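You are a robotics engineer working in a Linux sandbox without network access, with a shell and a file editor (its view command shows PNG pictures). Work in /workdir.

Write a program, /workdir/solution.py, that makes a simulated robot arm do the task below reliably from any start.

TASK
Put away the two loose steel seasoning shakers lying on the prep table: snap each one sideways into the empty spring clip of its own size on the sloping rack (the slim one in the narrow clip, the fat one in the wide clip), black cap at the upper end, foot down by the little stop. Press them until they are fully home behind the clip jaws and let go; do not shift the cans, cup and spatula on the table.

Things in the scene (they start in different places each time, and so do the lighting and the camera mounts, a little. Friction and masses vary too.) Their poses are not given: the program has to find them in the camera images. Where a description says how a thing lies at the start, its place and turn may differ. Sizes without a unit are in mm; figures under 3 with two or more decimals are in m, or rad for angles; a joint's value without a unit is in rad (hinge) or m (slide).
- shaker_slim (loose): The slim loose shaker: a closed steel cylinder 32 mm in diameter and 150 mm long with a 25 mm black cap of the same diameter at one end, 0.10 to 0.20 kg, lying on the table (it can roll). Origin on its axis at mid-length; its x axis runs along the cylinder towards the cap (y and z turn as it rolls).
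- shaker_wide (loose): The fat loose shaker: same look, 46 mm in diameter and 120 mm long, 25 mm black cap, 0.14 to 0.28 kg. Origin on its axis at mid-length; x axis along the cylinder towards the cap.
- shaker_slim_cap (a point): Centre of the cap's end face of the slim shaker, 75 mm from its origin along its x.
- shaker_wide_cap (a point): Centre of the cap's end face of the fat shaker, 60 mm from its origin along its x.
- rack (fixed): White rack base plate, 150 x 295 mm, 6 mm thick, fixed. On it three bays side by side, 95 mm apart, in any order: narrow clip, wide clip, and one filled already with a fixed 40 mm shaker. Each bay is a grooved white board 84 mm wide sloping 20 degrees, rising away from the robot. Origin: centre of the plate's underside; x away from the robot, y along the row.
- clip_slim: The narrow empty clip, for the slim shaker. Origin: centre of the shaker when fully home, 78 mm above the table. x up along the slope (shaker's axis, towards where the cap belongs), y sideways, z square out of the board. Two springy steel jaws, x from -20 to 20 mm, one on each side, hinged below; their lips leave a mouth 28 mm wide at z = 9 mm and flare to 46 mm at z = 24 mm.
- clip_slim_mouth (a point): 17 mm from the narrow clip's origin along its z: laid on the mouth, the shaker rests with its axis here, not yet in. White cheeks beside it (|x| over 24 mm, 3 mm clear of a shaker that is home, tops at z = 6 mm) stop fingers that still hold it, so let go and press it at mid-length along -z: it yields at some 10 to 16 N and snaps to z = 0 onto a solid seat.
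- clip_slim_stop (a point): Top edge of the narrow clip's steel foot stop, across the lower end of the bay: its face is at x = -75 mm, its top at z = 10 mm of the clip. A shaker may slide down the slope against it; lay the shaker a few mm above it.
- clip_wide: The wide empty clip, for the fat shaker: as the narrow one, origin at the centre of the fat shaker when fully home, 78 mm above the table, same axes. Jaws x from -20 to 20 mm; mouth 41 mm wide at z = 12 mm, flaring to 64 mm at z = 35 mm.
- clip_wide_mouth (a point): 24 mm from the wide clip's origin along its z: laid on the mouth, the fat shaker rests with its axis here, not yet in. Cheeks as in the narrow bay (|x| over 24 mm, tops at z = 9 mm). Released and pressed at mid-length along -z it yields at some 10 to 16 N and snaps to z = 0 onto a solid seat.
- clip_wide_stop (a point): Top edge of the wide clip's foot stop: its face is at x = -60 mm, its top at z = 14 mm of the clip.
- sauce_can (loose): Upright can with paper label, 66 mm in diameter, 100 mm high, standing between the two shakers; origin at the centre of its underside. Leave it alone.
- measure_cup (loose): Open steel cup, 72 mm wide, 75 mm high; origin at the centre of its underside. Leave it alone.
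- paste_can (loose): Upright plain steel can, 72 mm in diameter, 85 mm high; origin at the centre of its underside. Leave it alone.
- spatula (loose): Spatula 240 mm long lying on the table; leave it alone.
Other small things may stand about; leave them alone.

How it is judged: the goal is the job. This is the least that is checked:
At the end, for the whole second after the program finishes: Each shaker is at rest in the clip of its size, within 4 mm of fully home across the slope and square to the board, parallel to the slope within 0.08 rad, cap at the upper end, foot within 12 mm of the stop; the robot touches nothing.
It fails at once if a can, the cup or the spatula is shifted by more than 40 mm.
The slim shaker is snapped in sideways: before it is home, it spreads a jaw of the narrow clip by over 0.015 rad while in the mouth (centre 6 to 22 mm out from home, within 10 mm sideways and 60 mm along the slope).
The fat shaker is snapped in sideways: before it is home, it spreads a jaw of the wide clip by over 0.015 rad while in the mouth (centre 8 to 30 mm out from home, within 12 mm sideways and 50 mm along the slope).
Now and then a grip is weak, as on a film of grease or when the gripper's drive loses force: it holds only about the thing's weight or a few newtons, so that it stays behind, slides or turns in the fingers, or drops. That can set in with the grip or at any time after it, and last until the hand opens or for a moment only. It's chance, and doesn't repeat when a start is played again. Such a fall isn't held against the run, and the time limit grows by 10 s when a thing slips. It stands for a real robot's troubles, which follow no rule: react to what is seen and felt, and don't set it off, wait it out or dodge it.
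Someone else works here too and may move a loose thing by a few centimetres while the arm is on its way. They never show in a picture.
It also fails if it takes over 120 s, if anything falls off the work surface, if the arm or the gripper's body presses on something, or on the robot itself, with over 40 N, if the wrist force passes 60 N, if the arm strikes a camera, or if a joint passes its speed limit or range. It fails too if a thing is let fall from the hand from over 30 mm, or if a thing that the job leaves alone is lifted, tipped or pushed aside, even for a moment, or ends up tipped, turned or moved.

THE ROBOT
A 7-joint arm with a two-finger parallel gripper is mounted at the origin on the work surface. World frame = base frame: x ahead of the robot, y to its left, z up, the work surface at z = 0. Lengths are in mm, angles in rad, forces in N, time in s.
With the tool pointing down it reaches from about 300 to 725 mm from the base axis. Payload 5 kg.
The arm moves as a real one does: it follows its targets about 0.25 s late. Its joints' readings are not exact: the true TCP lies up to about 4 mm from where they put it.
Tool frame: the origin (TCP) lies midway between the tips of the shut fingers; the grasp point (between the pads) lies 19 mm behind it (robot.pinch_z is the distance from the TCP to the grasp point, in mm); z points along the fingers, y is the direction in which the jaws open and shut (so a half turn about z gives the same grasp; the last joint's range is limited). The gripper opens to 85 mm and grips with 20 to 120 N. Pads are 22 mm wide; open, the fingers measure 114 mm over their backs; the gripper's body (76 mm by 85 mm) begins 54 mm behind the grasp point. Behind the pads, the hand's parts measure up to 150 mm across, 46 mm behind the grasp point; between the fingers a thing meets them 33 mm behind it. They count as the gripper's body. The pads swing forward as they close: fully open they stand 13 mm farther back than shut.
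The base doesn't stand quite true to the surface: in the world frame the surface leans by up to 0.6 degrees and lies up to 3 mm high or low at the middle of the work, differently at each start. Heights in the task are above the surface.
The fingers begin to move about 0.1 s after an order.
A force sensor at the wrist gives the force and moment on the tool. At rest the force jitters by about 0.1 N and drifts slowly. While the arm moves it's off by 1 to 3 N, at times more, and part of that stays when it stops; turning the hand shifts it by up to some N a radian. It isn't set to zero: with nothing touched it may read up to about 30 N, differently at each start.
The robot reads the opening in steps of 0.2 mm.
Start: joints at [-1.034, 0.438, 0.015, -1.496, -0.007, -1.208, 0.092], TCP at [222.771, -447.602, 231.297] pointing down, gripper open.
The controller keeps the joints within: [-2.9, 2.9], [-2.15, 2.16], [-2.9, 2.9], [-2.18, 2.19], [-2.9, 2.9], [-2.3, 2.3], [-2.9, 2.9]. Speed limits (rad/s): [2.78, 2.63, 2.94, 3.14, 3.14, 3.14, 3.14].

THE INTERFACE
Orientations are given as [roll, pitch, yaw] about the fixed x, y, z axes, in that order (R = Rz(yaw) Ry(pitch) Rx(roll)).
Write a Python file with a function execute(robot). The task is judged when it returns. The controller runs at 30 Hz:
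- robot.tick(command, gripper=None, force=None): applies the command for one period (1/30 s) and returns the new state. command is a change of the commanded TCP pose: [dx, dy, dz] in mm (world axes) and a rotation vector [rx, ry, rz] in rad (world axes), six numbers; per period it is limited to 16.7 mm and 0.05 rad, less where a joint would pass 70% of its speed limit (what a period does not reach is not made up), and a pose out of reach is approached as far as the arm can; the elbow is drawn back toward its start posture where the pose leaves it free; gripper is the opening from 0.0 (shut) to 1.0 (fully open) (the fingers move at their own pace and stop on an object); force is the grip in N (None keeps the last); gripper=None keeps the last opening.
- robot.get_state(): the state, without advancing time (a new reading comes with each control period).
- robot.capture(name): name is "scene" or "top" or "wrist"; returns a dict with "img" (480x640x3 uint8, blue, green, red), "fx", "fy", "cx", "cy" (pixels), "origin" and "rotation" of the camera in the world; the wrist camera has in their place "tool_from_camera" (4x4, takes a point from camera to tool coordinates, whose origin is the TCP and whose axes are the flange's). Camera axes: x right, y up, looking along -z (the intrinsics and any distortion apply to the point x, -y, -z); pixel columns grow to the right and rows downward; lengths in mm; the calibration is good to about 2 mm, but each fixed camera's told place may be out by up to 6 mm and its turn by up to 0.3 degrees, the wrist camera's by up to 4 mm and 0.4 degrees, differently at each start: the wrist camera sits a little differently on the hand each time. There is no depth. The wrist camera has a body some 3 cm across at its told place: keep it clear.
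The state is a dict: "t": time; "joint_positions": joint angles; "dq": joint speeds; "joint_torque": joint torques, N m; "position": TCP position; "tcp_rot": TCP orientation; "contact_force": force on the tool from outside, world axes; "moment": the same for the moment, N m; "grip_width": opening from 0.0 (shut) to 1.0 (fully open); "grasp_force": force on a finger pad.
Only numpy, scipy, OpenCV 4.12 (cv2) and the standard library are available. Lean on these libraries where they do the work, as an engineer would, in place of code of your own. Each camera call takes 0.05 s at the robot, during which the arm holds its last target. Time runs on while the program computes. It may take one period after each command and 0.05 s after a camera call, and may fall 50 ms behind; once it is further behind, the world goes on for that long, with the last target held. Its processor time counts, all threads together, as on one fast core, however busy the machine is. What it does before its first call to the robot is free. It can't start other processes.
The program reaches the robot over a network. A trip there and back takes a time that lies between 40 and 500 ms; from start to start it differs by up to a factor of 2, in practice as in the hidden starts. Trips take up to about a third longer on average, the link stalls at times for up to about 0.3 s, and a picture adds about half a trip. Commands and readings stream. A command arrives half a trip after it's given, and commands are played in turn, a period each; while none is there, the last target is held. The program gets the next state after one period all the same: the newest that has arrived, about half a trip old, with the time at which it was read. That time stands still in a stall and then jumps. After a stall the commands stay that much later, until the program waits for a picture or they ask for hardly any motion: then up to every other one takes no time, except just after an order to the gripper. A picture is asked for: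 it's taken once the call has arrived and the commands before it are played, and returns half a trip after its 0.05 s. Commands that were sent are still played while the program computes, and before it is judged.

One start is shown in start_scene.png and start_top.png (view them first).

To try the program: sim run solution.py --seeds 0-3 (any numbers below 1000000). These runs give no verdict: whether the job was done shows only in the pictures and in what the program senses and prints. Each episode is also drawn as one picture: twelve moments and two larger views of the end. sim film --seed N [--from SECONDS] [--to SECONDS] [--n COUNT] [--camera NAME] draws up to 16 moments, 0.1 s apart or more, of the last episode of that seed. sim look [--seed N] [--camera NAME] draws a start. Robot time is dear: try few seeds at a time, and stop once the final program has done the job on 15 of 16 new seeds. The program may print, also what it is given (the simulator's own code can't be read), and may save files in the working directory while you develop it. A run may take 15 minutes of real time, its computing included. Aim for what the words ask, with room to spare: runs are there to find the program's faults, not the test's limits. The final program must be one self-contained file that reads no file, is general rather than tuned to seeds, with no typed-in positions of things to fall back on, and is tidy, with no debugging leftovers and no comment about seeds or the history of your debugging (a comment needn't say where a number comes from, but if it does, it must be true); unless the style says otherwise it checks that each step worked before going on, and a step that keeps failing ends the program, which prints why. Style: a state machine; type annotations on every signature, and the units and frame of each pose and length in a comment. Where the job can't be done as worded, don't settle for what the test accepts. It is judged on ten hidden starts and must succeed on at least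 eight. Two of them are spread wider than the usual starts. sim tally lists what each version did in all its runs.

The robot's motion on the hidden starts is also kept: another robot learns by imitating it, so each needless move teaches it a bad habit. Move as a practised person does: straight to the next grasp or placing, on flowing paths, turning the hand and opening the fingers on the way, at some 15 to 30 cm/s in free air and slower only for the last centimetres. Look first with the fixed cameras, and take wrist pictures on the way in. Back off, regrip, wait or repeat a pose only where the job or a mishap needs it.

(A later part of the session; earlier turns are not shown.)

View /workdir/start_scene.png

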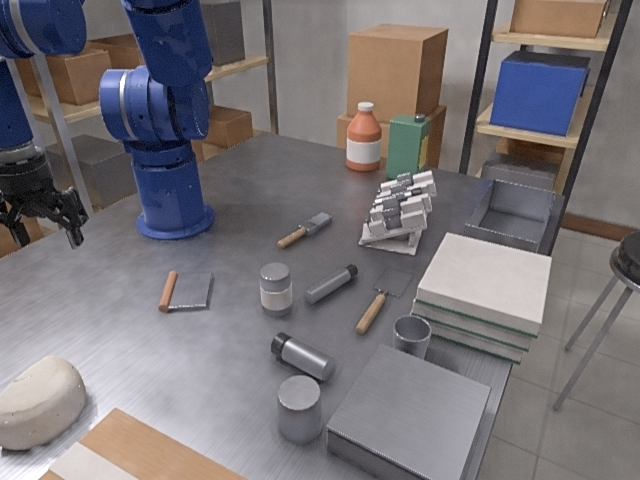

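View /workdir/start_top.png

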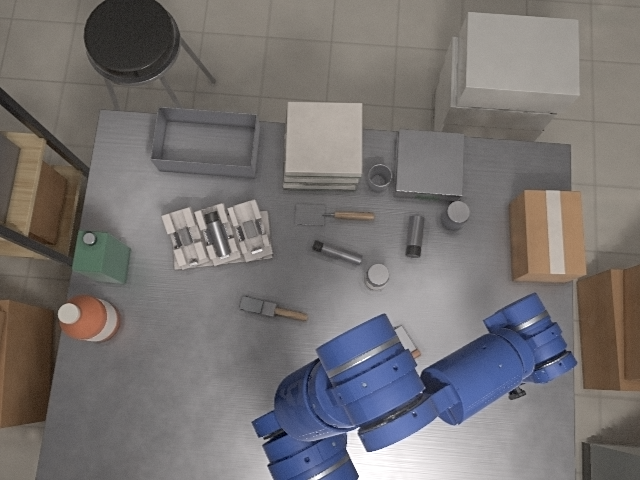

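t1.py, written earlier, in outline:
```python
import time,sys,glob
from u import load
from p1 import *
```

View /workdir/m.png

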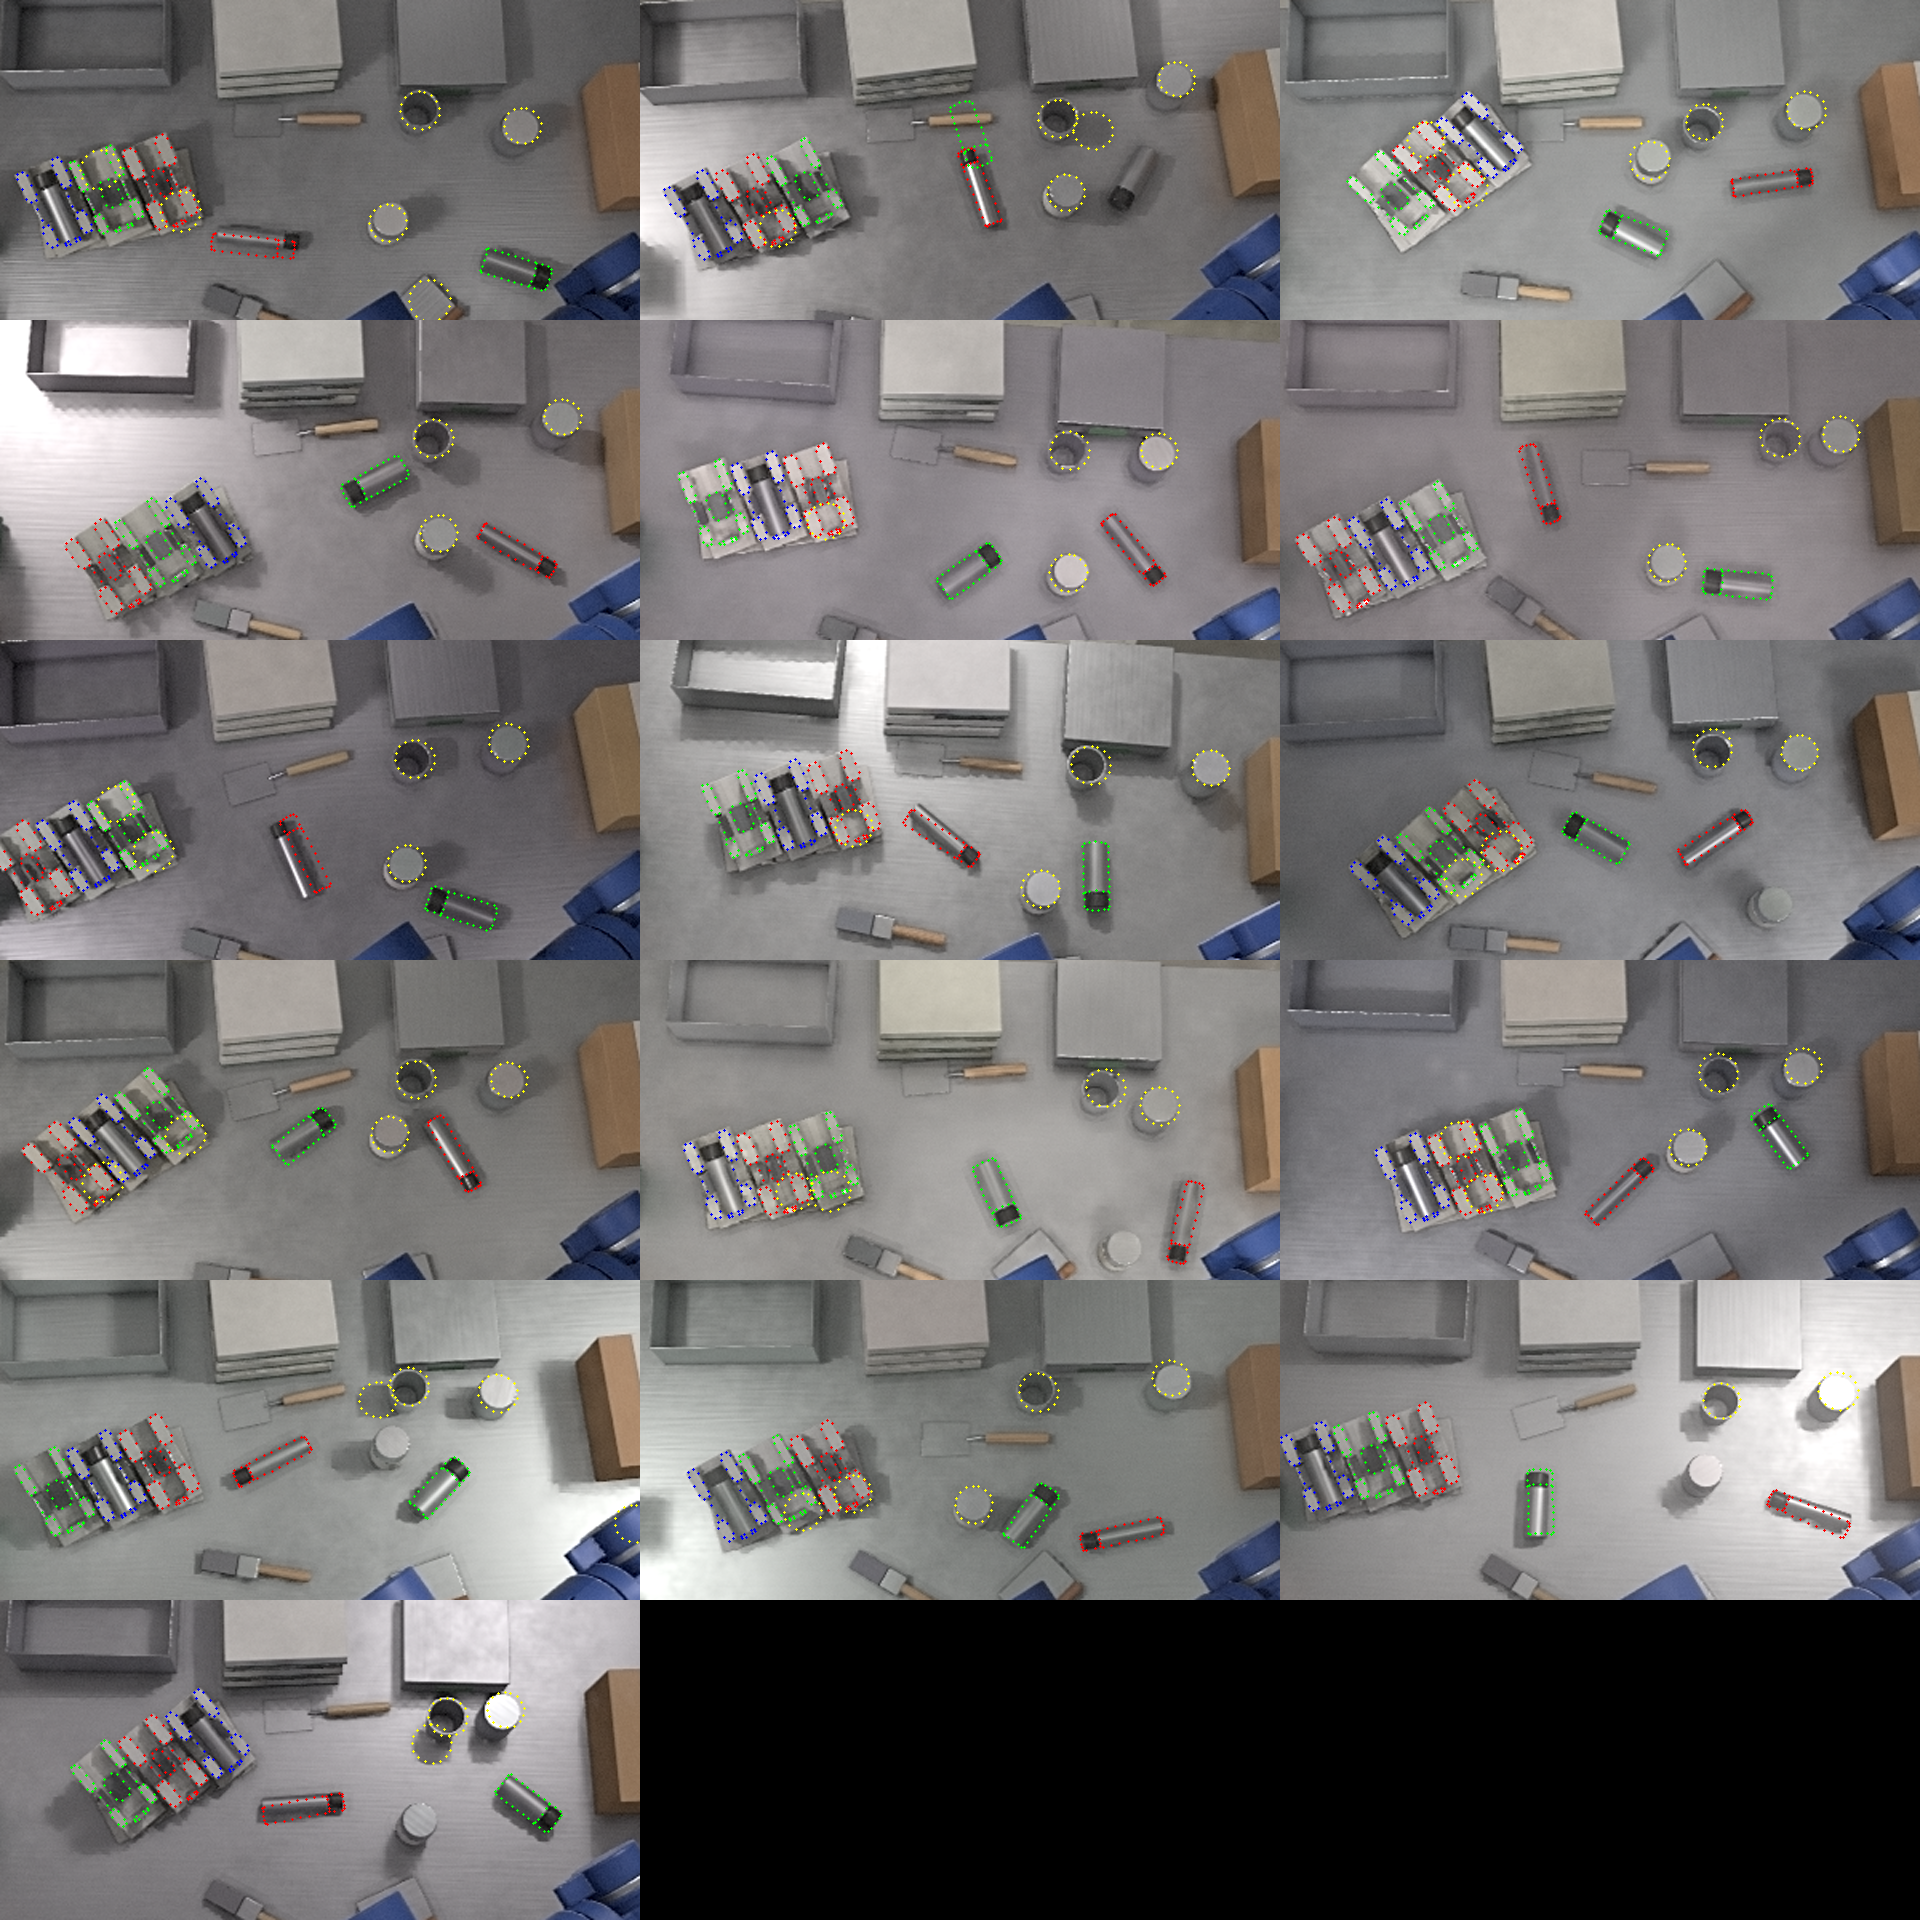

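```bash
cd /workdir; cat > t2.py <<'E'
from t1 import *
p,l=load('survey0')
for c,s in p:
    if 'tool_from_camera' in c and s['grip_width']>.2: print(round(s['grip_width'],2),end=' '); calibrate_wrist(c,s['grip_width']*85)
A=[]
for i in (0,2,8,10,12,14,15,1):
    d=load(f'cap{i}'); A.append(cv2.resize(d['top']['img'][160:310,340:490],None,fx=3.2,fy=3.2,interpolation=cv2.INTER_CUBIC))
cv2.imwrite('m.png',np.vstack([np.hstack(A[i:i+4]) for i in range(0,8,4)]))
m=calibrate_wrist(load('cap0')['wrist'],85)
A=[]
rack=Rack(np.array([536.06,329.33,78]),.2,.4,(SLIM,WIDE,FILLED))
for c,s in p[2:14]:
    t=time.process_time()
    v=wrist_view(c,m,Pose(s['position'],turn('xyz',s['tcp_rot'])),85*s['grip_width']); im=c['img'].copy(); im[v.clear<.5]//=2; im[v.clear<.5,0]+=80
    if len(A)<3:
        z=(WIDE,SLIM,SLIM)[len(A)]; o=v.origin
        sp=dark_spots(v,(o[0]-200,o[0]+200,o[1]-200,o[1]+200),z.radius*1.6,4)
        r,sc=search_table(v,z,sp,2.,3); ce,ax=lying(r[:1],z); cy,sh=fit_shaker(v,Cylinder(ce[0],ax[0],z.radius,z.length),z,5,.005); print(sc,cy,sh)
        dots(im,v,shaker_edges(v.origin,cy.centre[None],cy.axis[None],z,12)[0],(0,0,255))
    else:
        r,sh=fit_rack(v,rack,[(SLIM,WIDE,FILLED),(WIDE,SLIM,FILLED)]); print(r.centre,round(r.row_yaw,3),round(r.bay_yaw,3),sh)
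        for z in r.order: dots(im,v,r.clip(z).apply(FINE_BAY_EDGES[z][0]),(0,0,255))
    print('t',time.process_time()-t); A.append(im)
cv2.imwrite('m2.png',np.vstack([np.hstack(A[i:i+3]) for i in range(0,9,3)]))
E
OMP_NUM_THREADS=1 python3 t2.py| sed 's/np.float64//g'
```

View /workdir/m.png

View /workdir/m2.png

```text
1.0 wrist [ 0.7 -2.2  3.6] 0.9594594594594594
1.0 wrist [ 0.6 -2.2  3.6] 0.918918918918919
0.6 wrist [ 0.3 -2.3  4.3] 0.9054054054054054
1.0 wrist [ 0.7 -2.2  4. ] 0.918918918918919
1.0 wrist [ 0.7 -2.1  4. ] 0.918918918918919
1.0 wrist [ 0.7 -2.2  3.6] 0.918918918918919
1.0 wrist [ 0.6 -2.2  3.7] 0.918918918918919
1.0 wrist [ 0.7 -2.1  4.1] 0.918918918918919
1.0 wrist [ 0.8 -2.2  4. ] 0.8243243243243243
1.0 wrist [ 0.5 -2.4  4.5] 0.8513513513513513
1.0 wrist [ 0.9 -2.1  3.7] 0.918918918918919
1.0 wrist [ 0.9 -2.2  3.7] 0.9324324324324325
1.0 wrist [ 1.  -2.1  3.5] 0.9864864864864865
1.0 wrist [ 0.9 -2.1  3.6] 0.918918918918919
0.4 wrist [ 4.4 -0.5 -1.6] 0.8513513513513513
0.7 wrist [ 0.6 -2.2  3.9] 0.9459459459459459
1.0 wrist [ 0.9 -2.1  3.7] 0.9324324324324325
wrist [ 0.8 -2.1  3.8] 0.9324324324324325
[0.4  0.39 0.3 ] Cylinder(centre=array([ 390.8 , -402.25,   18.7 ]), axis=array([-0.3 , -0.95, -0.  ]), radius=23.0, length=120.0) 0.7857142857142857
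t 0.08672390000000008
[0.31 0.31 0.3 ] Cylinder(centre=array([457.75,  61.67,  10.56]), axis=array([-0.11, -0.99, -0.  ]), radius=16.0, length=150.0) 0.8333333333333334
t 0.09853495400000001
[0.27 0.26 0.23] Cylinder(centre=array([456.71,  62.98,  10.76]), axis=array([-0.1 , -0.99, -0.  ]), radius=16.0, length=150.0) 0.75
t 0.071547892
[(0.85), (0.59)]
[532.13 321.09  79.85] 0.217 0.412 0.8808139534883721
t 0.07616080800000002
[(0.88), (0.67)]
[531.84 324.67  81.91] 0.223 0.422 0.9313432835820895
t 0.07247311400000012
[(0.57), (0.44)]
[528.65 321.39  77.28] 0.22 0.426 0.8846153846153846
t 0.075800498
[(0.65), (0.51)]
[530.19 325.5   79.23] 0.225 0.423 0.9289099526066351
t 0.08139259399999998
[(0.63), (0.53)]
[532.74 325.41  80.37] 0.223 0.421 0.8730964467005076
t 0.0739024450000001
[(0.82), (0.64)]
[530.53 325.67  80.43] 0.225 0.427 0.9456869009584664
t 0.08253308599999998
[(0.73), (0.47)]
[528.76 321.15  80.48] 0.219 0.41 0.8785942492012779
t 0.08208932499999988
[(0.65), (0.46)]
[528.76 322.41  78.73] 0.22 0.417 0.8483754512635379
t 0.0776832890000001
[(0.64), (0.48)]
[531.3  324.41  78.72] 0.221 0.421 0.8711864406779661
t 0.08145692400000004
```

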